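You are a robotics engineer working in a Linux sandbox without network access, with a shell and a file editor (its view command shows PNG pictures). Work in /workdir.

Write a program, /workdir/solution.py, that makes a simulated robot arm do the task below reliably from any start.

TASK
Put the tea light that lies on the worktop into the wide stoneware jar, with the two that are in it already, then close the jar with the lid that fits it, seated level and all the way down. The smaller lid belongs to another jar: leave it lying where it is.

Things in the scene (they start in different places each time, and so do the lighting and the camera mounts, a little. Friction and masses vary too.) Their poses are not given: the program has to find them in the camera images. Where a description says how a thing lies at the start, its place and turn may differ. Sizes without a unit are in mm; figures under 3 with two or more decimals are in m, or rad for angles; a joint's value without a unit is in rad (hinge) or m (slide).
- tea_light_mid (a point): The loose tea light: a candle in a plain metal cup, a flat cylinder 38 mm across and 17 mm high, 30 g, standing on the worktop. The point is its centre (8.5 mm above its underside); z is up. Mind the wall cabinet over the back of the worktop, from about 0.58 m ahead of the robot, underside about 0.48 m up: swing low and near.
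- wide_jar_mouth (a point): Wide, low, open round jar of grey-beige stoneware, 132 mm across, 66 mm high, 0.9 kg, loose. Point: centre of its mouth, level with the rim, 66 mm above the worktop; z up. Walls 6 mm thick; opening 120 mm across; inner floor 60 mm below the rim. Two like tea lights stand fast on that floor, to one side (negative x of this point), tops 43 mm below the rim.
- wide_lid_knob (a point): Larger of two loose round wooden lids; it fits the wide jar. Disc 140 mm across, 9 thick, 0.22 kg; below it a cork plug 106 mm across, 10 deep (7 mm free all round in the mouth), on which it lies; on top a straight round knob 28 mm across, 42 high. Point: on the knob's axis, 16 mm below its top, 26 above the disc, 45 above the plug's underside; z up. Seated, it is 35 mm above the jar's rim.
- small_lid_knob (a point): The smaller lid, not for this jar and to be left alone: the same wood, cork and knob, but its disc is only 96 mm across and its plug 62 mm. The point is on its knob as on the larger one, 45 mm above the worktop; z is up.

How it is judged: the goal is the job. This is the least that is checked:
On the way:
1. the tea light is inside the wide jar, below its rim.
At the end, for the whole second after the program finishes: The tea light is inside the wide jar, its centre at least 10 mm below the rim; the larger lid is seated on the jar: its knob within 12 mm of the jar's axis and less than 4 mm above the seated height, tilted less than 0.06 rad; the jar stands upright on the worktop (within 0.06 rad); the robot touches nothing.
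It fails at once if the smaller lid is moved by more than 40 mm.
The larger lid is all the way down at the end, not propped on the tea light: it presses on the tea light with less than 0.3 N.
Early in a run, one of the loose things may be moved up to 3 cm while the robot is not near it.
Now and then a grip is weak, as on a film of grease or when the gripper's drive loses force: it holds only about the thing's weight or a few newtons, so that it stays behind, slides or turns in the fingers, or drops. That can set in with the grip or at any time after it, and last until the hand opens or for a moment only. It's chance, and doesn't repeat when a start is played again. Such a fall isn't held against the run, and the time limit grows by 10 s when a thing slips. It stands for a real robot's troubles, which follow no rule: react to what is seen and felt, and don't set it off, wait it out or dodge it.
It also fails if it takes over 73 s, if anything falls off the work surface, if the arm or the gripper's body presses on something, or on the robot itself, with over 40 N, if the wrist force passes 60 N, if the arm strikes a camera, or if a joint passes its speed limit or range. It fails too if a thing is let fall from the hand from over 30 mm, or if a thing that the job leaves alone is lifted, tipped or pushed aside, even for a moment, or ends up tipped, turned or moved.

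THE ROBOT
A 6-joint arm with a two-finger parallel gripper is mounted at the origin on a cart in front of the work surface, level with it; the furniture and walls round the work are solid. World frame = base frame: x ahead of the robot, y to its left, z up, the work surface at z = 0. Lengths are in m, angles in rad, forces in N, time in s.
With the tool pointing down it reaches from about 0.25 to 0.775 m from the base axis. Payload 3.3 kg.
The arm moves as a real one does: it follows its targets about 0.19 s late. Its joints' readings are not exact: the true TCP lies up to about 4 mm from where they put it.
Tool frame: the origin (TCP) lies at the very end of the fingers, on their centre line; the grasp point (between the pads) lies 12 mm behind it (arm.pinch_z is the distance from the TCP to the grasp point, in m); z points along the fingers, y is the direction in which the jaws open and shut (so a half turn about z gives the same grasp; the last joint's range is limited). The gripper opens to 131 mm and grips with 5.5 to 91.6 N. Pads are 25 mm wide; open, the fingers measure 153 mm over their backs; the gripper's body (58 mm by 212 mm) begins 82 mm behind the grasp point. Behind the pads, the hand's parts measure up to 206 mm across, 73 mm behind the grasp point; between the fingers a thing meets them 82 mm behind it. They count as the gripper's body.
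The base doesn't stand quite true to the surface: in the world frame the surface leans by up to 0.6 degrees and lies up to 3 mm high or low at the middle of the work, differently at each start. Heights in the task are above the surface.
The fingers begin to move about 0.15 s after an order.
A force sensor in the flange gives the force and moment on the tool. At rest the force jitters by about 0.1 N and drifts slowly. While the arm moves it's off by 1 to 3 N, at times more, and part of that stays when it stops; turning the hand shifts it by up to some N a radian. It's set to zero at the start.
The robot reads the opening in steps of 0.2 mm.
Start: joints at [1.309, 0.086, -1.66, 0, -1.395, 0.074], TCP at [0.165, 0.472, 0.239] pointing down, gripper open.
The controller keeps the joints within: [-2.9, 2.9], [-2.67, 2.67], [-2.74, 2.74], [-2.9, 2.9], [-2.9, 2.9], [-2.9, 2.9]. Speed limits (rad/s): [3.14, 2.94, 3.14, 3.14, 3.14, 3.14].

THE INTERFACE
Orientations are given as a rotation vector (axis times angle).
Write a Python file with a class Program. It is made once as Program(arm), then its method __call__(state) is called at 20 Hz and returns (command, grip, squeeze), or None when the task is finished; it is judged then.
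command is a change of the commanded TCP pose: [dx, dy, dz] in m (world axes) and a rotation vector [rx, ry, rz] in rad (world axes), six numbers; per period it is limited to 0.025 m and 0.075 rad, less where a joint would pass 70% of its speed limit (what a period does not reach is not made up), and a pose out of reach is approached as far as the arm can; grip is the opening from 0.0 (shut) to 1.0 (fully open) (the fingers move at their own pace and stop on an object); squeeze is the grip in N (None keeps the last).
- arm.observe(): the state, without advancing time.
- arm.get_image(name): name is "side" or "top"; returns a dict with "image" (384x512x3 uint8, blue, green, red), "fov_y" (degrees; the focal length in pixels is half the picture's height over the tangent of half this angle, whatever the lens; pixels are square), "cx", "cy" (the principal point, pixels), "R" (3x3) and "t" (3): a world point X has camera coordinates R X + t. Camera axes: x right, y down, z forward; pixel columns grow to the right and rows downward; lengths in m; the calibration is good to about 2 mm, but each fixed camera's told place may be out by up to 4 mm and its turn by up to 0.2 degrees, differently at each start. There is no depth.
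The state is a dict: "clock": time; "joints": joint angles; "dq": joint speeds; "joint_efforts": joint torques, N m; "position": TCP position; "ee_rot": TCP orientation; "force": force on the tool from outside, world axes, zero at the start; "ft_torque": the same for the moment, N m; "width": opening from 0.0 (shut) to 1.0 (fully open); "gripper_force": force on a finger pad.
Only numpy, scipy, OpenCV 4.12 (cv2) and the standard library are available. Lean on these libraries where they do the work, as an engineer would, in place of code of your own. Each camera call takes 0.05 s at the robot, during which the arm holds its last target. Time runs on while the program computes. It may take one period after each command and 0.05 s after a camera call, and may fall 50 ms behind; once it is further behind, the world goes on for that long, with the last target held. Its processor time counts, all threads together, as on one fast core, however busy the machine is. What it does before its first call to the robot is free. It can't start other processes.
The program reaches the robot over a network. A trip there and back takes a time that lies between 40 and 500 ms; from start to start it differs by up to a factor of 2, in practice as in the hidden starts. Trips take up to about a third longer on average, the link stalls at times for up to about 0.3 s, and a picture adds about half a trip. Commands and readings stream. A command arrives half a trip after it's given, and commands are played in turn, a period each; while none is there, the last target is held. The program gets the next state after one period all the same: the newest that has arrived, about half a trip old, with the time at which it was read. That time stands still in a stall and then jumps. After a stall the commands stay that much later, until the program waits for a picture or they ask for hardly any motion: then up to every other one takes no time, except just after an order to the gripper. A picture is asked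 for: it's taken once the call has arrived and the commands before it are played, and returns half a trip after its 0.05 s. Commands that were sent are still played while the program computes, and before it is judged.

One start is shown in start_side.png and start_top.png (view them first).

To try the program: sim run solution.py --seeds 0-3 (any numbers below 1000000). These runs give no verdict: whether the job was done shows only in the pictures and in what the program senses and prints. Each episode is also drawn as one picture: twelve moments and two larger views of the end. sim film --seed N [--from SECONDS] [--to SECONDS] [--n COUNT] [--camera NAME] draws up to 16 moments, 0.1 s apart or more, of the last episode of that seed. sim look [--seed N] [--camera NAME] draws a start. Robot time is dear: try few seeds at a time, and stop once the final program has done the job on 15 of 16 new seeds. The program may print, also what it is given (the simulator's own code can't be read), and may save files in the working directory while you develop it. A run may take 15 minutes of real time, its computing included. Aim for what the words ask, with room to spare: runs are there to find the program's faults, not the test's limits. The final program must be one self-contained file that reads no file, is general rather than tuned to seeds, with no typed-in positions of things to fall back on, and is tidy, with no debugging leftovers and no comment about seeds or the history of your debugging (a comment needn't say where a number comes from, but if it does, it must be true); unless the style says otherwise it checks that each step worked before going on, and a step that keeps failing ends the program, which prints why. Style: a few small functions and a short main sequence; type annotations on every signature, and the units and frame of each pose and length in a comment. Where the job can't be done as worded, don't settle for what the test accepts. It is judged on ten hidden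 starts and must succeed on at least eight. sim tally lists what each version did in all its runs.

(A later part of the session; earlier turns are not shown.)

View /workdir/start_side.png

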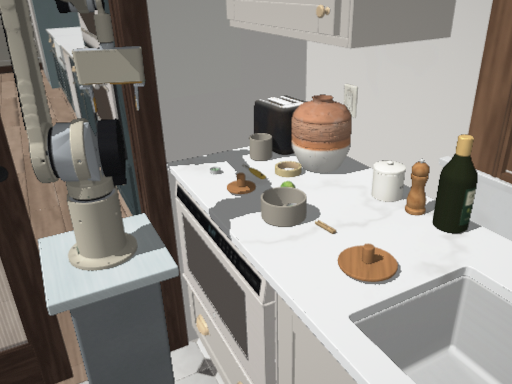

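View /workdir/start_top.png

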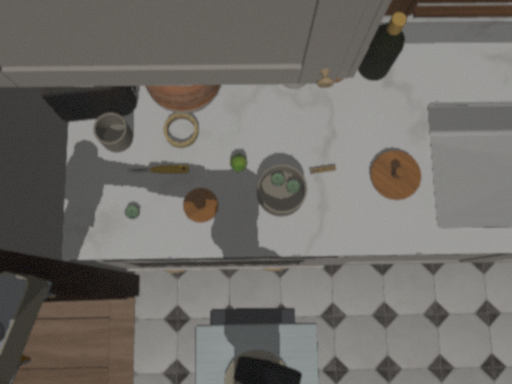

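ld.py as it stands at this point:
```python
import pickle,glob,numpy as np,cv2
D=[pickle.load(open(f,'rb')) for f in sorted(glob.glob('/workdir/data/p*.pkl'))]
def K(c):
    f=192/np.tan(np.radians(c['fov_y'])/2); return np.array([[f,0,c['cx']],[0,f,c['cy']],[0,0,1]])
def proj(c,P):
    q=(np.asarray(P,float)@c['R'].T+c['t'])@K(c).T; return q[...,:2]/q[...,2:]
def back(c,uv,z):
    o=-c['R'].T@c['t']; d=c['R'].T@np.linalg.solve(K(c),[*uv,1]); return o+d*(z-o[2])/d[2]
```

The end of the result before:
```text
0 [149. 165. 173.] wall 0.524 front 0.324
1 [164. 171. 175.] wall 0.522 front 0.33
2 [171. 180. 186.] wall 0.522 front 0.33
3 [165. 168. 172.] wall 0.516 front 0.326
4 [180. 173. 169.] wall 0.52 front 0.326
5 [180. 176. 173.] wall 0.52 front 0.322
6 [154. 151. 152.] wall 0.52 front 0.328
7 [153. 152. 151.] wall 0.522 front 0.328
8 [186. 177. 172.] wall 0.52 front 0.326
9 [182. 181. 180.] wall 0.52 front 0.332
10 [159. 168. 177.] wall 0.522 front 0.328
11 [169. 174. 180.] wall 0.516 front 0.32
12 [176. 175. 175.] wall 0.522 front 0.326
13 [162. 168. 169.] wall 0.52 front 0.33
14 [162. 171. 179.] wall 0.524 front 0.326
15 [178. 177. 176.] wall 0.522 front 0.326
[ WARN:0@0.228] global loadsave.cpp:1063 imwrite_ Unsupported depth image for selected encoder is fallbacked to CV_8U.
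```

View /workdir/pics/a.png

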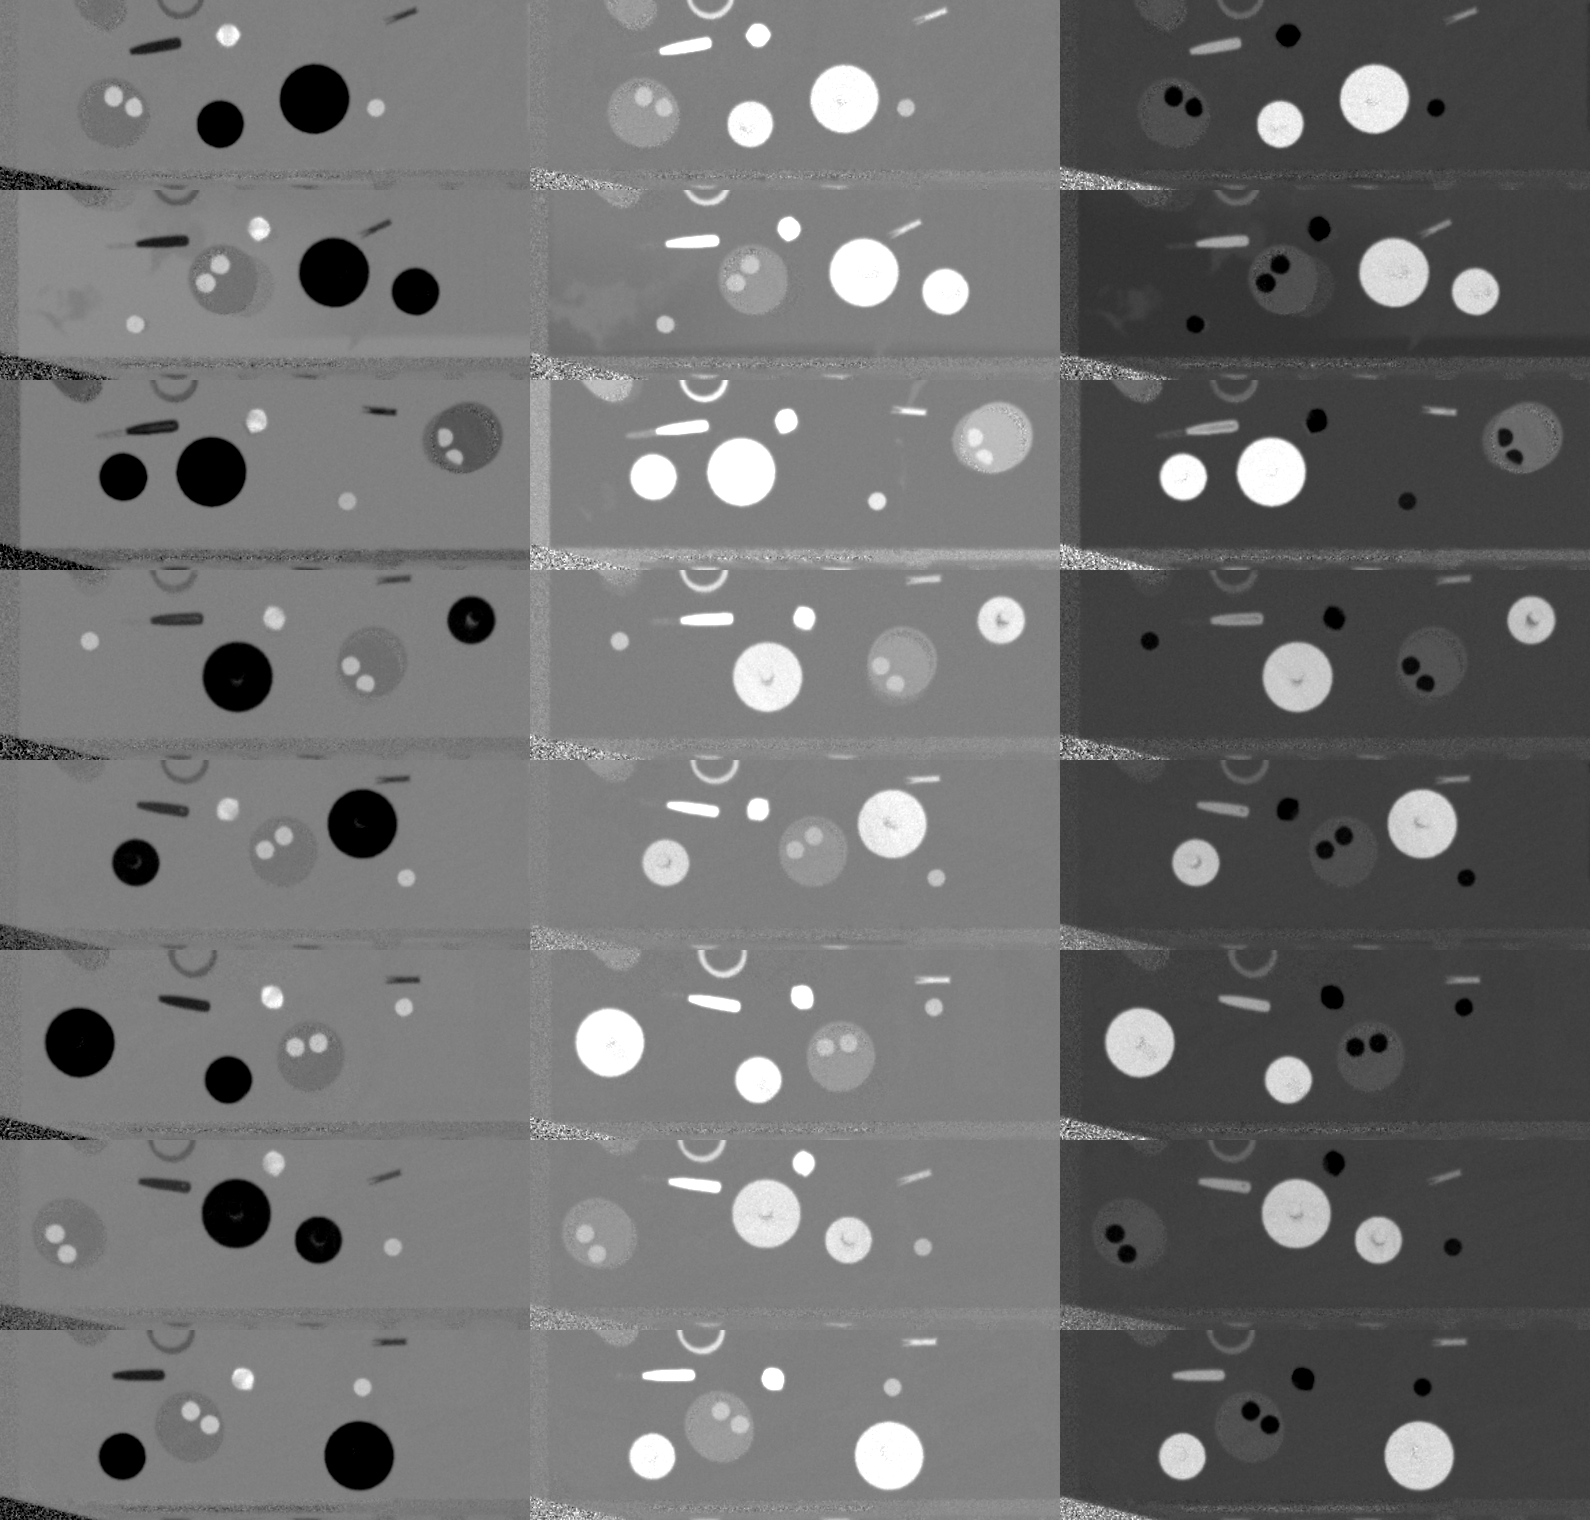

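```bash
cd /workdir; cat > vis.py <<'E'
"""Put the loose tea light into the wide jar and close the jar with its lid.

Lengths are in m, angles in rad, forces in N and times in s. Positions are in the
world (base) frame, z up from the worktop, unless a comment says otherwise. The tool
always points down; "yaw" is the heading of its x axis, and the jaws work across it.
"""
from __future__ import annotations

from dataclasses import dataclass
from typing import Any, Callable, Generator

import cv2
import numpy as np
from scipy import ndimage, optimize
from scipy.spatial.transform import Rotation

Array = np.ndarray
Steps = Generator[Array, None, Any]  # yields one TCP command per period

# Sizes of the things, m.
LIGHT_R, LIGHT_H = 0.019, 0.017
JAR_R, MOUTH_R, JAR_H, JAR_FLOOR = 0.066, 0.060, 0.066, 0.006
LID_R, DISC_H, PLUG_H, KNOB_R, KNOB_H = 0.070, 0.009, 0.010, 0.014, 0.042
LID_LYING_Z = PLUG_H + DISC_H  # top of the disc, lid on the worktop
LID_SEATED_Z = JAR_H + DISC_H  # top of the disc, lid on the jar

# The part of the worktop that is searched, as a grid of world (x, y), m.
CELL = 0.002
GRID = np.stack(np.meshgrid(np.arange(0.32, 0.70, CELL), np.arange(-0.50, 0.52, CELL),
                            indexing="ij"), axis=-1)
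UP = np.array([0.0, 0.0, 1.0])
ANGLES = np.linspace(0.0, 2 * np.pi, 64, endpoint=False)
RING = np.stack([np.cos(ANGLES), np.sin(ANGLES), 0 * ANGLES], axis=-1)  # unit vectors


class Failure(Exception):
    """A step did not work; the message says why."""


# ---------------------------------------------------------------- seeing

def at_height(xy: Array, z: float) -> Array:
    """World points (..., 3) at height z over the world points xy (..., 2 or 3), m."""
    return np.concatenate([xy[..., :2], np.full(xy.shape[:-1] + (1,), z)], axis=-1)


def sample(layer: Array, pixels: Array) -> Array:
    """Values of an image layer at pixels (..., 2), given as (column, row)."""
    return ndimage.map_coordinates(layer, [pixels[..., 1], pixels[..., 0]], order=1, mode="nearest")


class View:
    """A calibrated picture, split into colour layers relative to the white worktop."""

    def __init__(self, shot: dict[str, Any]) -> None:
        image = shot["image"].astype(np.float32)
        focal = image.shape[0] / 2 / np.tan(np.radians(shot["fov_y"]) / 2)  # pixels
        lens = np.array([[focal, 0, shot["cx"]], [0, focal, shot["cy"]], [0, 0, 1]])
        self.matrix = lens @ shot["R"]
        self.eye = -shot["R"].T @ shot["t"]  # the camera's place, world, m
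        spots = self.project(at_height(GRID[::8, ::8], 0.0))
        blue, green, red = (c / np.percentile(sample(c, spots), 65) for c in cv2.split(image))
        total = blue + green + red + 0.05
        self.bright = total / 3
        self.warm = (red - green) / total
        self.yellow = (green - blue) / total
        self.wood = np.clip((self.warm - 0.03) / 0.08, 0, 1)
        self.wax = np.clip(-self.warm / 0.04, 0, 1) * np.clip((0.19 - self.yellow) / 0.04, 0, 1)

    def project(self, points: Array) -> Array:
        """Pixels (..., 2) of world points (..., 3), m."""
        rays = (points - self.eye) @ self.matrix.T
        return rays[..., :2] / rays[..., 2:]

    def plan(self, layer: Array, z: float) -> Array:
        """A layer redrawn on GRID, for things at height z, m."""
        pixels = self.project(at_height(GRID, z)).astype(np.float32)
        return cv2.remap(layer, pixels, None, cv2.INTER_LINEAR)

    def slide(self, point: Array, z: float) -> Array:
        """The world point at height z on the line of sight through a world point, m."""
        return self.eye + (point - self.eye) * (z - self.eye[2]) / (point[2] - self.eye[2])


def find_discs(plan: Array, radius: float, least: float) -> list[Array]:
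    """World (x, y), m, of the patches of this radius, m, in a plan; the best match first."""
    half = round((radius + 0.008) / CELL)
    reach = np.hypot(*np.mgrid[-half:half + 1, -half:half + 1]) * CELL
    inside, around = reach < radius, (reach >= radius) & (reach <= half * CELL)
    kernel = inside / inside.sum() - 0.5 * around / around.sum()
    score = cv2.filter2D(plan, -1, kernel, borderType=cv2.BORDER_CONSTANT)
    found = []
    while score.max() > least:
        centre = GRID[np.unravel_index(score.argmax(), score.shape)]
        found.append(centre)
        score[np.linalg.norm(GRID - centre, axis=-1) < 1.6 * radius] = 0.0
    return found


def jar_score(view: View, mouths: Array) -> Array:
    """How well the jar's edges match the picture for each of the world points mouths (n, 3), m."""
    near = RING @ (view.eye - mouths.mean(axis=0)) > 0  # where the outer wall faces the camera
    # Arcs as (radius, depth below the rim, where, +1 if the picture brightens outward there).
    arcs = ((MOUTH_R, 0.0, ~near, 1.0), (JAR_R, 0.0, ~near, 0.5),
            (JAR_R, 0.0, near, -1.0), (JAR_R, JAR_H, near, 0.5))
    score = np.zeros(len(mouths))
    for radius, depth, where, sign in arcs:
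        inner, outer = (sample(view.bright, view.project(mouths[:, None] + r * RING[where] - depth * UP))
                        for r in (radius - 0.002, radius + 0.002))
        score += sign * np.tanh((outer - inner) / 0.15).mean(axis=1)
    return score / 3


def fit_jar(view: View, guess: Array, span: float) -> tuple[Array, float]:
    """The jar's mouth (world, m) within span, m, of a guess, and how well it matches."""
    for half, step in ((span, 0.002), (0.002, 0.0005)):
        ticks = np.arange(-half, half + step / 2, step)
        mouths = at_height(guess[:2] + np.stack(np.meshgrid(ticks, ticks), -1).reshape(-1, 2), JAR_H)
        score = jar_score(view, mouths)
        guess = mouths[score.argmax()]
    return guess, float(score.max())


def lid_outline(view: View, pose: Array) -> tuple[Array, Array]:
    """Pixels round the lid's disc and their outward normals.

    pose is the centre of the disc's top (world, m) and its tilts about world x and y, rad.
    """
    turn = Rotation.from_rotvec([pose[3], pose[4], 0.0]).as_matrix()
    spokes = RING @ turn.T
    edge = pose[:3] + LID_R * spokes
    near = np.sum(spokes * (view.eye - edge), axis=1) > 0
    pixels = view.project(edge)
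    along = np.roll(pixels, -1, axis=0) - np.roll(pixels, 1, axis=0)
    normals = along[:, ::-1] * [-1, 1] / np.linalg.norm(along, axis=1, keepdims=True)
    return view.project(edge - DISC_H * near[:, None] * turn[:, 2]), normals


def lid_edges(view: View, pose: Array, reach: float) -> tuple[Array, Array, Array]:
    """Where the wood ends within reach (pixels) of the lid's outline: pixels, normals, weights."""
    pixels, normals = lid_outline(view, pose)
    ticks = np.arange(-reach, reach + 0.1, 0.25)
    profiles = sample(view.wood, pixels[:, None] + ticks[:, None] * normals[:, None])
    fall = np.maximum(-np.diff(profiles, axis=1), 0.0)
    shift = fall @ (ticks[1:] - 0.125) / (fall.sum(axis=1) + 1e-6)
    weights = np.clip(profiles[:, 0] - profiles[:, -1], 0.0, 1.0)
    return pixels + shift[:, None] * normals, normals, weights


def fit_lid(views: list[View], guess: Array, slack: Array) -> Array:
    """The lid's pose (see lid_outline) that fits the pictures, about within slack of a guess."""
    def misfit(pose: Array) -> Array:
        gaps = [weights * np.sum((lid_outline(view, pose)[0] - pixels) * normals, axis=1)
                for view, (pixels, normals, weights) in zip(views, edges)]
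        return np.concatenate(gaps + [0.3 * (pose - guess) / slack])

    pose = guess
    for reach in (5.0, 3.0, 2.0):
        edges = [lid_edges(view, pose, reach) for view in views]
        pose = optimize.least_squares(misfit, pose, x_scale=slack, loss="soft_l1", f_scale=0.5,
                                      max_nfev=6).x
    return pose
E
cat > t2.py <<'E'
from ld import D
from vis import *
import time
np.set_printoptions(suppress=True,linewidth=200,precision=1)
for i,d in enumerate(D):
    t0=time.process_time()
    top,side=View(d['top']),View(d['side'])
    t1=time.process_time()
    L=find_discs(top.plan(top.wax,.02),.017,.35)
    c=[]
    for a in L:
        for b in L:
            if .03<np.linalg.norm(a-b)<.07:
                n=np.array([(a-b)[1],-(a-b)[0]]);n/=np.linalg.norm(n)
                c.append(fit_jar(top,(a+b)/2+.03*n,.012))
    c.sort(key=lambda x:-x[1]);J=c[0][0]
    Js,ss=fit_jar(side,J,.02)
    t2=time.process_time()
    ins=[(p-J[:2]) for p in L if np.linalg.norm(p-J[:2])<.06]
    ld=find_discs(top.plan(top.wood,.019),.07,.7)
    g=np.r_[ld[0],.019,0,0]
    pt=fit_lid([top],g,np.array([.01,.01,1e-5,1e-4,1e-4]))
    ps=fit_lid([side],pt,np.array([.01,.01,1e-5,1e-4,1e-4]))
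    side.eye=side.eye-(Js-J)
    t3=time.process_time()
    p=fit_lid([top,side],g,np.array([.01,.01,.01,.1,.1]))
    t4=time.process_time()
    print(i,len(L),len(ld),'sc %.2f %.2f %.2f'%(c[0][1],c[1][1],ss),'r',np.linalg.norm(ins,axis=1)*1e3,'d %.0f'%(1e3*np.linalg.norm(ins[0]-ins[1])),'Js-J',(Js-J)[:2]*1e3,'Ls-L',(ps-pt)[:2]*1e3,'lid',p*1e3,np.diff([t0,t1,t2,t3,t4])*1e3,[p.round(2).tolist() for p in L if np.linalg.norm(p-J[:2])>.06])
E
OMP_NUM_THREADS=1 python3 t2.py
```

```text
0 3 1 sc 0.68 0.12 0.36 r [35.4 36.4] d 44 Js-J [  4.5 -12. ] Ls-L [ 6.1 -8. ] lid [460.7 -66.2  19.1 -38.1  42.7] [ 8.  27.  24.7 12.5] [[0.44, -0.19]]
1 3 1 sc 0.68 0.03 0.40 r [37.4 37.7] d 48 Js-J [-6.5 -1. ] Ls-L [-2.2  9. ] lid [433.  352.3  22.3 -50.   32.4] [ 7.8 27.2 23.  12.1] [[0.47, -0.17]]
2 3 1 sc 0.65 0.05 0.50 r [35.2 34.7] d 46 Js-J [-2.5  8. ] Ls-L [-0.8  7.1] lid [ 494.2 -106.2   17.6  -25.2   31.6] [ 3.4 26.3 22.9 14.1] [[0.39, 0.29]]
3 3 1 sc 0.57 0.21 0.58 r [37.9 38.9] d 47 Js-J [ -4. -11.] Ls-L [-2.3 -2.2] lid [504.4 -90.3  20.1 -51.3  37.5] [ 3.3 25.7 23.5 13.3] [[0.41, 0.19]]
4 3 1 sc 0.74 0.10 0.68 r [35.4 33.8] d 43 Js-J [ 0.5 -4.5] Ls-L [1.7 8.1] lid [472.3 137.1  23.7 -33.2  29.5] [ 3.1 25.8 23.1 11.8] [[0.42, -0.13]]
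5 3 1 sc 0.68 0.04 0.62 r [37.2 36.4] d 47 Js-J [2.5 0.5] Ls-L [8.  4.8] lid [ 496.9 -132.4   20.   -44.9   46.6] [ 3.4 26.3 22.  11.3] [[0.54, 0.16]]
6 3 1 sc 0.67 0.10 0.62 r [38.5 35.9] d 45 Js-J [4.  8.5] Ls-L [ 6.7 12.3] lid [444.9  85.   19.5 -43.9  33.7] [ 3.8 26.2 22.7 12.4] [[0.51, 0.38]]
7 3 1 sc 0.69 0.05 0.67 r [36.4 36.5] d 46 Js-J [-5.5  0.5] Ls-L [-2.2  8.5] lid [461.9 158.4  21.  -49.6  21.1] [ 3.  26.6 22.7 12.8] [[0.51, -0.31]]
8 3 1 sc 0.66 0.05 0.43 r [36.6 39. ] d 46 Js-J [ 1.  -9.5] Ls-L [ 3.2 -2.1] lid [451.1 110.9  20.  -73.   30.8] [ 3.9 27.9 24.3 15.3] [[0.41, 0.25]]
9 3 1 sc 0.71 0.09 0.48 r [38.  36.7] d 45 Js-J [-12.5  -3. ] Ls-L [-6.  7.] lid [487.5  29.   20.8 -70.5  56.8] [ 3.  27.  24.  11.8] [[0.5, -0.09]]
10 3 1 sc 0.58 0.05 0.36 r [36.6 34.8] d 44 Js-J [0. 8.] Ls-L [3.  7.9] lid [ 531.7 -162.1   17.   -32.    54.5] [ 3.4 26.9 23.5 12.9] [[0.42, -0.25]]
11 3 1 sc 0.61 0.02 0.45 r [35.1 34.3] d 45 Js-J [5.5 2.5] Ls-L [6.5 8.4] lid [473.1 397.9  18.9 -80.7  39.4] [ 2.8 27.4 24.9 13.6] [[0.54, -0.24]]
12 3 1 sc 0.70 0.04 0.57 r [36.8 36.1] d 45 Js-J [-4.  1.] Ls-L [-7.2 -0.7] lid [434.6 325.8  15.4 -62.4  24.6] [ 3.3 26.8 23.9 11.8] [[0.48, 0.12]]
13 3 1 sc 0.68 0.03 0.35 r [37.  36.6] d 47 Js-J [-1.5  2.5] Ls-L [-2.4  1.9] lid [510.8  88.4  16.9 -41.7  41.1] [ 2.9 27.  23.5 13.4] [[0.44, -0.22]]
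14 3 1 sc 0.59 0.06 0.54 r [36.8 37.5] d 46 Js-J [ -2.  -10.5] Ls-L [-1.1 -5.1] lid [ 406.7 -154.1   19.2  -48.5   28.5] [ 2.9 26.5 23.6 13. ] [[0.54, -0.16]]
15 3 1 sc 0.64 0.10 0.54 r [37.  36.4] d 47 Js-J [ -4. -12.] Ls-L [-1.  -6.1] lid [421.  395.   20.2 -54.   24.5] [ 2.6 27.4 22.7 12.3] [[0.55, -0.19]]
```

```bash
cd /workdir; cat > t3.py <<'E'
from ld import D
from vis import *
rows=[]
for i in (0,3,5,8,11):
    d=D[i];top,side=View(d['top']),View(d['side'])
    g=np.r_[find_discs(top.plan(top.wood,.019),.07,.7)[0],.019,0,0]
    row=[]
    for v,n in((top,'top'),(side,'side')):
        p=fit_lid([v],g,np.array([.01,.01,1e-5,1e-4,1e-4]))
        c=v.project(p[:3]).round().astype(int)-36
        for im in(d[n]['image'],cv2.cvtColor((np.clip(v.warm*4,0,1)*255).astype('u1'),cv2.COLOR_GRAY2BGR)):
            a=cv2.resize(im[c[1]:c[1]+72,c[0]:c[0]+72],None,fx=6,fy=6,interpolation=cv2.INTER_NEAREST)
            for q in lid_outline(v,p)[0]: cv2.circle(a,tuple(((q-c+.5)*6).astype(int)),1,(255,0,0),-1)
            row.append(a)
    rows.append(np.hstack(row))
cv2.imwrite('pics/a.png',np.vstack(rows[:4]))
E
python3 t3.py
```

View /workdir/pics/a.png

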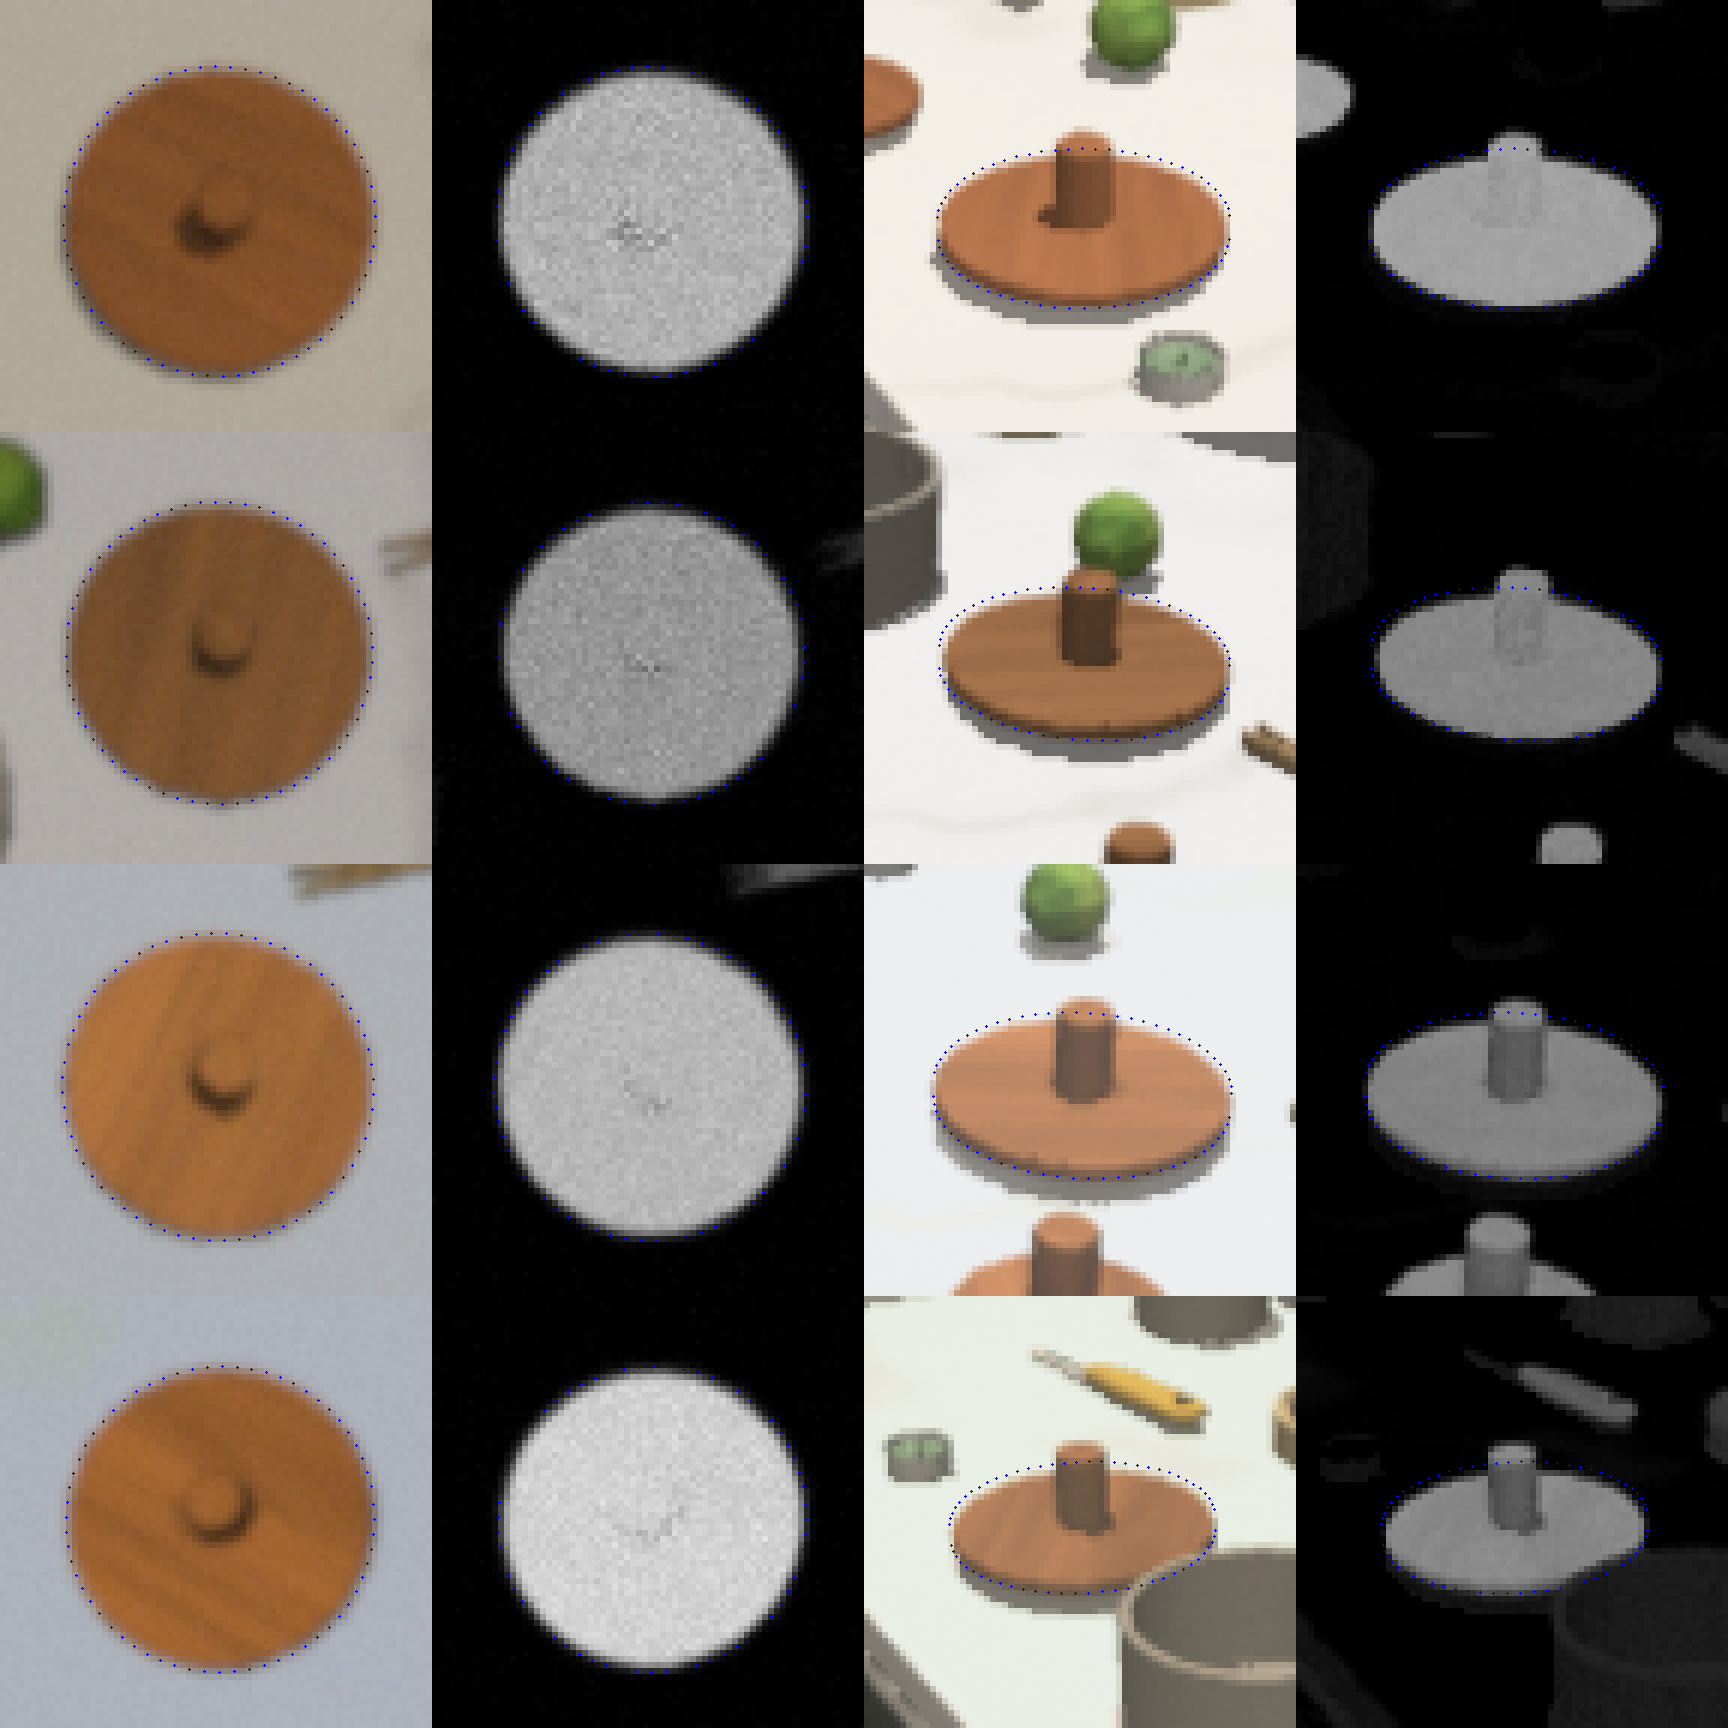

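```bash
cd /workdir; sed -i 's/return view.project(edge - DISC_H \* near\[:, None\] \* turn\[:, 2\]), normals/return view.project(edge - np.where(near, EDGE[1], EDGE[0])[:, None] * turn[:, 2]), normals/; s/^LID_LYING_Z/EDGE = (0.003, 0.008)\nLID_LYING_Z/' vis.py
cat > t4.py <<'E'
from ld import D
import vis
from vis import *
np.set_printoptions(suppress=True,linewidth=200,precision=1)
S=[]
for d in D:
    top,side=View(d['top']),View(d['side'])
    L=find_discs(top.plan(top.wax,.02),.017,.35);c=[]
    for a in L:
        for b in L:
            if .03<np.linalg.norm(a-b)<.07:
                n=np.array([(a-b)[1],-(a-b)[0]]);n/=np.linalg.norm(n)
                c.append(fit_jar(top,(a+b)/2+.03*n,.012))
    J=max(c,key=lambda x:x[1])[0];Js,_=fit_jar(side,J,.024);side.eye=side.eye-(Js-J)
    S.append((top,side,np.r_[find_discs(top.plan(top.wood,.019),.07,.7)[0],.019,0,0]))
for R in(.07,.0695,.069):
 for E in((.002,.007),(.003,.008),(.002,.008),(.002,.009),(.001,.009)):
  vis.EDGE=E;vis.LID_R=R
  P=np.array([fit_lid([t,s],g,np.array([.01,.01,.01,.1,.1])) for t,s,g in S])[:,2:]*1e3
  print(R,E,P.mean(0),P.std(0))
E
OMP_NUM_THREADS=1 python3 t4.py
```

```text
0.07 (0.002, 0.007) [ 19.7 -17.5  19.6] [ 2.  13.8  8.5]
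0.07 (0.003, 0.008) [ 20.7 -17.5  19.6] [ 2.  13.8  8.5]
0.07 (0.002, 0.008) [ 20.1 -25.6  23.6] [ 2.  14.   8.8]
0.07 (0.002, 0.009) [ 20.6 -33.7  27.7] [ 2.  14.3  9.2]
0.07 (0.001, 0.009) [ 20.  -41.8  31.8] [ 2.  14.6  9.6]
0.0695 (0.002, 0.007) [ 19.9 -12.3  14.7] [ 2.  13.2  7.9]
0.0695 (0.003, 0.008) [ 20.9 -12.3  14.7] [ 2.  13.2  7.9]
0.0695 (0.002, 0.008) [ 20.3 -20.4  18.8] [ 2.  13.4  8.3]
0.0695 (0.002, 0.009) [ 20.8 -28.5  22.9] [ 2.  13.6  8.6]
0.0695 (0.001, 0.009) [ 20.2 -36.7  27. ] [ 2.  13.8  9. ]
0.069 (0.002, 0.007) [20.  -6.9  9.5] [ 2.  12.8  7.5]
0.069 (0.003, 0.008) [21.  -6.9  9.5] [ 2.  12.8  7.5]
0.069 (0.002, 0.008) [ 20.5 -15.   13.6] [ 2.  12.9  7.8]
0.069 (0.002, 0.009) [ 20.9 -23.1  17.7] [ 2.  13.1  8.2]
0.069 (0.001, 0.009) [ 20.4 -31.3  21.9] [ 2.  13.3  8.5]
```

```bash
cd /workdir; python3 - <<'E'
s=open('vis.py').read()
s=s.replace("EDGE = (0.003, 0.008)\n","")
s=s.replace("LID_LYING_Z = ","# The disc's edge is rounded; its outline shows this far below its top, far side and near side.\nOUTLINE_R, OUTLINE_FAR, OUTLINE_NEAR = 0.069, 0.002, 0.006\nLID_LYING_Z = ")
s=s.replace("edge = pose[:3] + LID_R * spokes","edge = pose[:3] + OUTLINE_R * spokes")
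s=s.replace("return view.project(edge - np.where(near, EDGE[1], EDGE[0])[:, None] * turn[:, 2]), normals","depth = np.where(near, OUTLINE_NEAR, OUTLINE_FAR)\n    return view.project(edge - depth[:, None] * turn[:, 2]), normals")
open('vis.py','w').write(s)
E
cat > exp.py <<'E'
import pickle,time,numpy as np
class Program:
    def __init__(s,arm):
        s.arm=arm;s.g=s.run();s.log=[];s.im=[];s.grip=1.;s.sq=15
    def __call__(s,st):
        s.st=st
        c=next(s.g,None)
        if c is None:
            pickle.dump((s.log,s.im),open('/workdir/data/exp.pkl','wb'));return None
        s.p=s.p+c[:3];s.log.append((st,s.p.copy(),s.grip));return c,s.grip,s.sq
    def mv(s,g,v=.3,dy=0):
        d=np.r_[np.array(g)-s.p,0,0,dy];n=max(1,int(np.ceil(max(np.linalg.norm(d[:3])/v,abs(dy)/1.2)/.05)))
        w=np.convolve(np.ones(n),np.ones(6));w/=w.sum()
        for k in w: yield d*k
    def wait(s,n):
        for _ in range(n): yield np.zeros(6)
    def snap(s): s.im.append((s.st,s.arm.get_image('top'),s.arm.get_image('side')))
    def run(s):
        s.p=s.st['position'].copy()
        yield from s.mv([.21,.26,.12]);yield from s.wait(8);s.snap()
        s.grip=.5
        yield from s.mv([.5,-.3,.12],.4);yield from s.wait(8);s.snap()
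        yield from s.mv([.5,-.3,.018],.15);yield from s.wait(8)
        f0=s.st['force'][2]
        for _ in range(100):
            if s.st['force'][2]-f0>3:break
            yield np.array([0,0,-.0005,0,0,0])
        yield from s.wait(10);s.snap()
        yield from s.mv([.5,-.3,.1],.15,-1.);s.grip=0;yield from s.wait(20);s.snap()
E
sim run exp.py --seeds 0; python3 -c "
import pickle,numpy as np,cv2
np.set_printoptions(suppress=True,linewidth=200,precision=1)
L,I=pickle.load(open('data/exp.pkl','rb'))
for k,(s,p,g) in enumerate(L):
  if k%3==0 or 118<k<165:print(k,'%.2f'%s['clock'],p*1e3,(s['position']-p)*1e3,s['force'],g,'%.1f'%(s['width']*131),'%.1f'%s['gripper_force'],np.abs(s['dq']).max().round(2))
cv2.imwrite('pics/a.png',np.vstack([np.hstack([i[c]['image'] for i in I]) for c in(1,2)]))
"
```

View /workdir/pics/a.png

```text
seed 0: ran (11.46 s)
  peaks (forces smoothed over 0.04 s; joint_speed as a share of its limit): {'wrist_N': 19.83, 'joint_speed': 0.4}
seed 0 drawn, picture: /workdir/pics/film_17_0.png
1 run
0 0.00 [165.1 469.8 236.9] [-0.4  2.1  1.2] [0. 0. 0.] 1.0 131.0 0.0 0.0
3 0.12 [169.1 451.1 226.5] [-4.4 20.8 11.6] [ 0.1  0.  -0. ] 1.0 131.0 0.0 0.0
6 0.26 [176.7 415.8 206.8] [-11.8  52.9  29.6] [-0.7  1.9  0.3] 1.0 131.0 0.0 0.22
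9 0.42 [184.7 378.4 186. ] [-15.6  70.7  39.2] [-1.3  0.3 -0.4] 1.0 131.0 0.0 0.52
12 0.57 [192.7 341.  165.1] [-17.7  81.3  45.6] [-0.2  2.6 -1.9] 1.0 131.0 0.0 0.62
15 0.71 [200.7 303.6 144.3] [-18.6  86.3  48.6] [-2.2  0.1  0.6] 1.0 131.0 0.0 0.69
18 0.87 [207.3 272.5 126.9] [-16.8  78.6  44.5] [-0.9 -0.4 -0.9] 1.0 131.0 0.0 0.66
21 1.02 [210. 260. 120.] [-11.4  53.9  30.8] [ 1.1  0.4 -0.4] 1.0 131.0 0.0 0.61
24 1.17 [210. 260. 120.] [-5.1 22.  13.1] [ 0.2 -0.7 -1.2] 1.0 131.0 0.0 0.4
27 1.31 [210. 260. 120.] [-1.9  5.9  4.1] [-1.7 -0.1 -0.8] 1.0 131.0 0.0 0.14
30 1.47 [211.5 257.1 120. ] [-1.7  5.   1.6] [ 0.1  0.7 -0.2] 0.5 131.0 0.0 0.03
33 1.97 [225.1 230.8 120. ] [-15.   29.5   0.5] [ 0.4  1.1 -0.6] 0.5 131.0 0.0 0.02
36 2.12 [250.8 181.3 120. ] [-37.1  73.5   0.3] [-2.2  2.1 -0.8] 0.5 121.6 0.0 0.31
39 2.27 [278.  128.8 120. ] [-49.4 102.    0.3] [-0.7  2.8  0.5] 0.5 88.5 0.0 0.81
42 2.42 [305.2  76.3 120. ] [-54.  113.1   0.6] [-0.1  1.3  0.1] 0.5 67.1 0.0 1.14
45 2.58 [332.3  23.8 120. ] [-52.7 112.3   0.9] [-1.1  0.2  0.5] 0.5 65.6 0.0 1.26
48 2.73 [359.5 -28.7 120. ] [-56.9 111.    0.1] [-0.   1.1 -2.5] 0.5 65.6 0.0 1.24
51 2.88 [386.7 -81.2 120. ] [-57.2 111.8   0.6] [ 0.4 -0.2 -0.4] 0.5 65.6 0.0 1.14
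54 3.02 [ 413.9 -133.8  120. ] [-57.7 112.3   1. ] [-0.5 -1.6  2. ] 0.5 65.6 0.0 1.0
57 3.17 [ 441.1 -186.3  120. ] [-59.5 115.5   1.4] [-0.9  0.5 -1.4] 0.5 65.6 0.0 0.86
60 3.32 [ 468.3 -238.8  120. ] [-59.7 115.7   1.8] [ 0.7 -1.9 -0. ] 0.5 65.6 0.0 0.72
63 3.48 [ 490.9 -282.5  120. ] [-51.7 103.4   2.2] [ 0.   0.6 -1.3] 0.5 65.6 0.0 0.81
66 3.62 [ 500. -300.  120.] [-35.1  71.3   2.5] [-0.9 -1.  -2.2] 0.5 65.6 0.0 0.87
69 3.77 [ 500. -300.  120.] [-13.4  27.9   1.6] [ 0.7 -2.2  0.4] 0.5 65.6 0.0 0.61
72 3.92 [ 500. -300.  120.] [-3.3  5.8  0.4] [-0.7 -0.  -0.8] 0.5 65.6 0.0 0.18
75 4.07 [ 500.  -300.   118.8] [-1.5  2.   2.1] [-0.6  0.9  0.3] 0.5 65.6 0.0 0.05
78 4.56 [ 500.  -300.   107.9] [ 0.1  0.4 12.6] [-0.1  0.6 -0.7] 0.5 65.6 0.0 0.01
81 4.72 [ 500.  -300.    87.2] [-0.2  0.5 31.8] [-1.2  0.6  0.5] 0.5 65.6 0.0 0.04
84 4.87 [ 500.  -300.    65.4] [ 2.1 -0.8 44.5] [ 0.  -0.8  1. ] 0.5 65.6 0.0 0.22
87 5.02 [ 500.  -300.    43.5] [ 0.5  0.  45.5] [ 0.2 -0.3 -0.4] 0.5 65.6 0.0 0.27
90 5.16 [ 500.  -300.    25.3] [ 0.   0.3 42.8] [-2.3 -0.9 -1.6] 0.5 65.6 0.0 0.28
93 5.32 [ 500. -300.   18.] [ 0.1  0.2 27.5] [ 0.3  0.1 -2.2] 0.5 65.6 0.0 0.26
96 5.47 [ 500. -300.   18.] [-0.4  0.5 10.1] [-1.   0.4 -0.5] 0.5 65.6 0.0 0.16
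99 5.62 [ 500. -300.   18.] [-0.1  0.4  2.5] [-0.2  0.7  1.9] 0.5 65.6 1.1 0.06
102 5.77 [ 500.  -300.    17.5] [ 0.6 -0.   2.2] [0.3 0.2 1.4] 0.5 65.6 0.8 0.02
105 5.92 [ 500. -300.   16.] [ 0.7 -0.1  3.3] [1.1 0.  2. ] 0.5 65.4 1.1 0.01
108 6.06 [ 500.  -300.    14.5] [0.6 0.  3.9] [1.  0.5 1.8] 0.5 65.4 1.1 0.01
111 6.21 [ 500. -300.   13.] [0.2 0.2 3.7] [ 0.9 -0.1  1.5] 0.5 65.4 1.0 0.02
114 6.37 [ 500.  -300.    11.5] [0.  0.3 3.4] [0.8 0.2 1.3] 0.5 65.4 0.8 0.02
117 6.51 [ 500. -300.   10.] [0.  0.3 3.5] [-0.1 -0.   1.5] 0.5 65.4 0.8 0.02
119 6.61 [ 500. -300.    9.] [0.  0.3 3.5] [0.3 0.3 1.1] 0.5 65.4 0.7 0.02
120 6.67 [ 500.  -300.     8.5] [0.  0.3 3.5] [0.7 0.5 1.2] 0.5 65.4 0.7 0.02
121 6.71 [ 500. -300.    8.] [0.  0.3 3.6] [0.7 0.8 1.2] 0.5 65.4 0.6 0.02
122 6.76 [ 500.  -300.     7.5] [0.  0.3 3.6] [0.1 0.5 2.3] 0.5 65.4 1.2 0.02
123 6.81 [ 500.  -300.     7.5] [0.1 0.2 3.2] [-0.2  0.2  5.5] 0.5 65.4 2.7 0.01
124 6.86 [ 500.  -300.     7.5] [0.2 0.2 3. ] [-0.6  1.   8.8] 0.5 65.6 4.1 0.01
125 6.92 [ 500.  -300.     7.5] [0.3 0.1 2.8] [-1.2  1.7 12.5] 0.5 65.6 5.5 0.01
126 6.96 [ 500.  -300.     7.5] [0.3 0.1 2.7] [-1.3  2.  14.9] 0.5 65.6 6.5 0.01
127 7.01 [ 500.  -300.     7.5] [0.4 0.1 2.5] [-1.3  2.3 17. ] 0.5 65.6 7.4 0.01
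128 7.07 [ 500.  -300.     7.5] [0.4 0.1 2.4] [-1.5  2.7 18.2] 0.5 65.6 8.0 0.0
129 7.12 [ 500.  -300.     7.5] [0.4 0.  2.4] [-1.6  3.  18.8] 0.5 65.6 8.2 0.0
130 7.17 [ 500.  -300.     7.5] [0.5 0.  2.4] [-1.6  3.2 19.3] 0.5 65.6 8.2 0.0
131 7.21 [ 500.  -300.     7.5] [0.5 0.  2.4] [-1.8  3.2 19.2] 0.5 65.6 8.3 0.0
132 7.27 [ 500.  -300.     7.5] [0.5 0.  2.4] [-1.8  3.4 19.2] 0.5 65.6 8.3 0.0
133 7.32 [ 500.  -300.     8.4] [0.5 0.  1.5] [-1.5  3.2 19.3] 0.5 65.6 8.3 0.0
134 7.70 [ 500.  -300.    10.2] [ 0.5  0.  -0.4] [-1.5  3.2 19.5] 0.5 65.6 8.4 0.0
135 7.75 [ 500.  -300.    12.9] [ 0.5  0.  -3.1] [-1.5  3.3 19.2] 0.5 65.6 8.4 0.0
136 7.80 [ 500.  -300.    16.6] [ 0.5  0.  -6.7] [-1.3  3.4 19.3] 0.5 65.6 8.4 0.0
137 7.86 [ 500.  -300.    21.1] [  0.5  -0.  -11.3] [-0.9  2.3 19.4] 0.5 65.6 8.2 0.11
138 7.90 [ 500.  -300.    26.5] [  0.5  -0.2 -16.7] [-1.4  1.8 18.7] 0.5 65.6 7.9 0.2
139 7.96 [ 500. -300.   32.] [  0.3  -0.5 -22.1] [-1.7 -1.9 16.9] 0.5 65.6 7.4 0.36
140 8.01 [ 500.  -300.    37.4] [  0.2  -0.9 -27.3] [-0.5 -3.7  9.6] 0.5 65.6 4.5 0.53
141 8.05 [ 500.  -300.    42.9] [ -0.2  -0.6 -32. ] [ 1.5  0.6 -0.6] 0.5 65.4 0.6 0.68
142 8.10 [ 500.  -300.    48.3] [ -1.5   0.  -35.7] [1.4 0.2 0.2] 0.5 65.6 0.5 0.83
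143 8.15 [ 500.  -300.    53.8] [ -3.    0.8 -38.3] [-0.7 -1.1 -0.7] 0.5 65.6 0.3 0.94
144 8.20 [ 500.  -300.    59.2] [ -3.9   1.3 -39.9] [-0.8  0.4 -0.1] 0.5 65.6 0.1 1.03
145 8.25 [ 500.  -300.    64.6] [ -4.    1.3 -40.5] [ 1.6 -1.4 -0.9] 0.5 65.6 0.0 1.08
146 8.31 [ 500.  -300.    70.1] [ -3.7   1.1 -39.7] [ 1.5 -1.1 -0.6] 0.5 65.6 0.0 1.12
147 8.34 [ 500.  -300.    75.5] [ -3.5   1.  -41.5] [ 1.7 -1.9  0.8] 0.5 65.6 0.0 1.13
148 8.40 [ 500. -300.   81.] [ -3.3   0.9 -40.6] [ 2.5 -1.3  0.7] 0.5 65.6 0.0 1.15
149 8.46 [ 500.  -300.    86.4] [ -3.2   0.8 -39.7] [ 2.6 -1.5 -0.2] 0.5 65.6 0.0 1.16
150 8.50 [ 500.  -300.    90.9] [ -3.1   0.8 -39.7] [ 3.5 -1.  -0.7] 0.5 65.6 0.0 1.16
151 8.55 [ 500.  -300.    94.6] [ -3.1   0.8 -37.9] [ 4.  -2.4 -0.9] 0.5 65.6 0.0 1.17
152 8.61 [ 500.  -300.    97.3] [ -3.    0.7 -34.3] [ 4.  -3.9 -2.2] 0.5 65.6 0.0 1.17
153 8.66 [ 500.  -300.    99.1] [ -2.9   0.7 -30.8] [ 4.3 -5.2 -2. ] 0.5 65.6 0.0 1.14
154 8.71 [ 500. -300.  100.] [ -2.8   0.6 -26.4] [ 4.9 -4.4  0.9] 0.5 65.6 0.0 1.07
155 8.76 [ 500. -300.  100.] [ -2.7   0.5 -21.5] [ 7.2 -3.1 -0.5] 0 65.6 0.0 0.95
156 8.81 [ 500. -300.  100.] [ -2.5   0.5 -17.1] [ 5.4 -3.4 -1.1] 0 65.6 0.0 0.81
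157 8.85 [ 500. -300.  100.] [ -2.4   0.4 -14.1] [ 4.3 -3.4 -0.9] 0 65.6 0.0 0.68
158 8.91 [ 500. -300.  100.] [ -2.3   0.4 -10.8] [ 5.4 -5.1  0.1] 0 65.6 0.0 0.48
159 8.96 [ 500. -300.  100.] [-2.3  0.3 -8.9] [ 4.7 -5.7 -0.2] 0 65.6 0.0 0.33
160 9.01 [ 500. -300.  100.] [-2.3  0.4 -7.6] [ 5.1 -4.9  0. ] 0 63.7 0.0 0.22
161 9.06 [ 500. -300.  100.] [-2.4  0.4 -6.5] [ 4.1 -5.  -0.8] 0 56.0 0.0 0.14
162 9.10 [ 500. -300.  100.] [-2.3  0.4 -5.5] [ 4.8 -4.7 -1.1] 0 47.5 0.0 0.1
163 9.16 [ 500. -300.  100.] [-1.9  0.1 -4. ] [ 5.9 -4.2 -0.4] 0 34.5 0.0 0.06
164 9.20 [ 500. -300.  100.] [-1.4 -0.  -3.1] [ 5.7 -5.2 -0.3] 0 24.9 0.0 0.04
165 9.26 [ 500. -300.  100.] [-0.9 -0.  -2. ] [ 5.4 -4.7  0.2] 0 11.5 0.0 0.02
168 9.41 [ 500. -300.  100.] [-0.4 -0.  -0.5] [ 5.5 -4.4 -0.3] 0 0.6 0.0 0.01
171 9.56 [ 500. -300.  100.] [-0.2 -0.   0. ] [ 5.8 -4.6 -0.9] 0 0.6 0.0 0.0
174 9.70 [ 500. -300.  100.] [-0.1  0.   0.2] [ 5.5 -5.2 -0.7] 0 0.6 0.0 0.0
```

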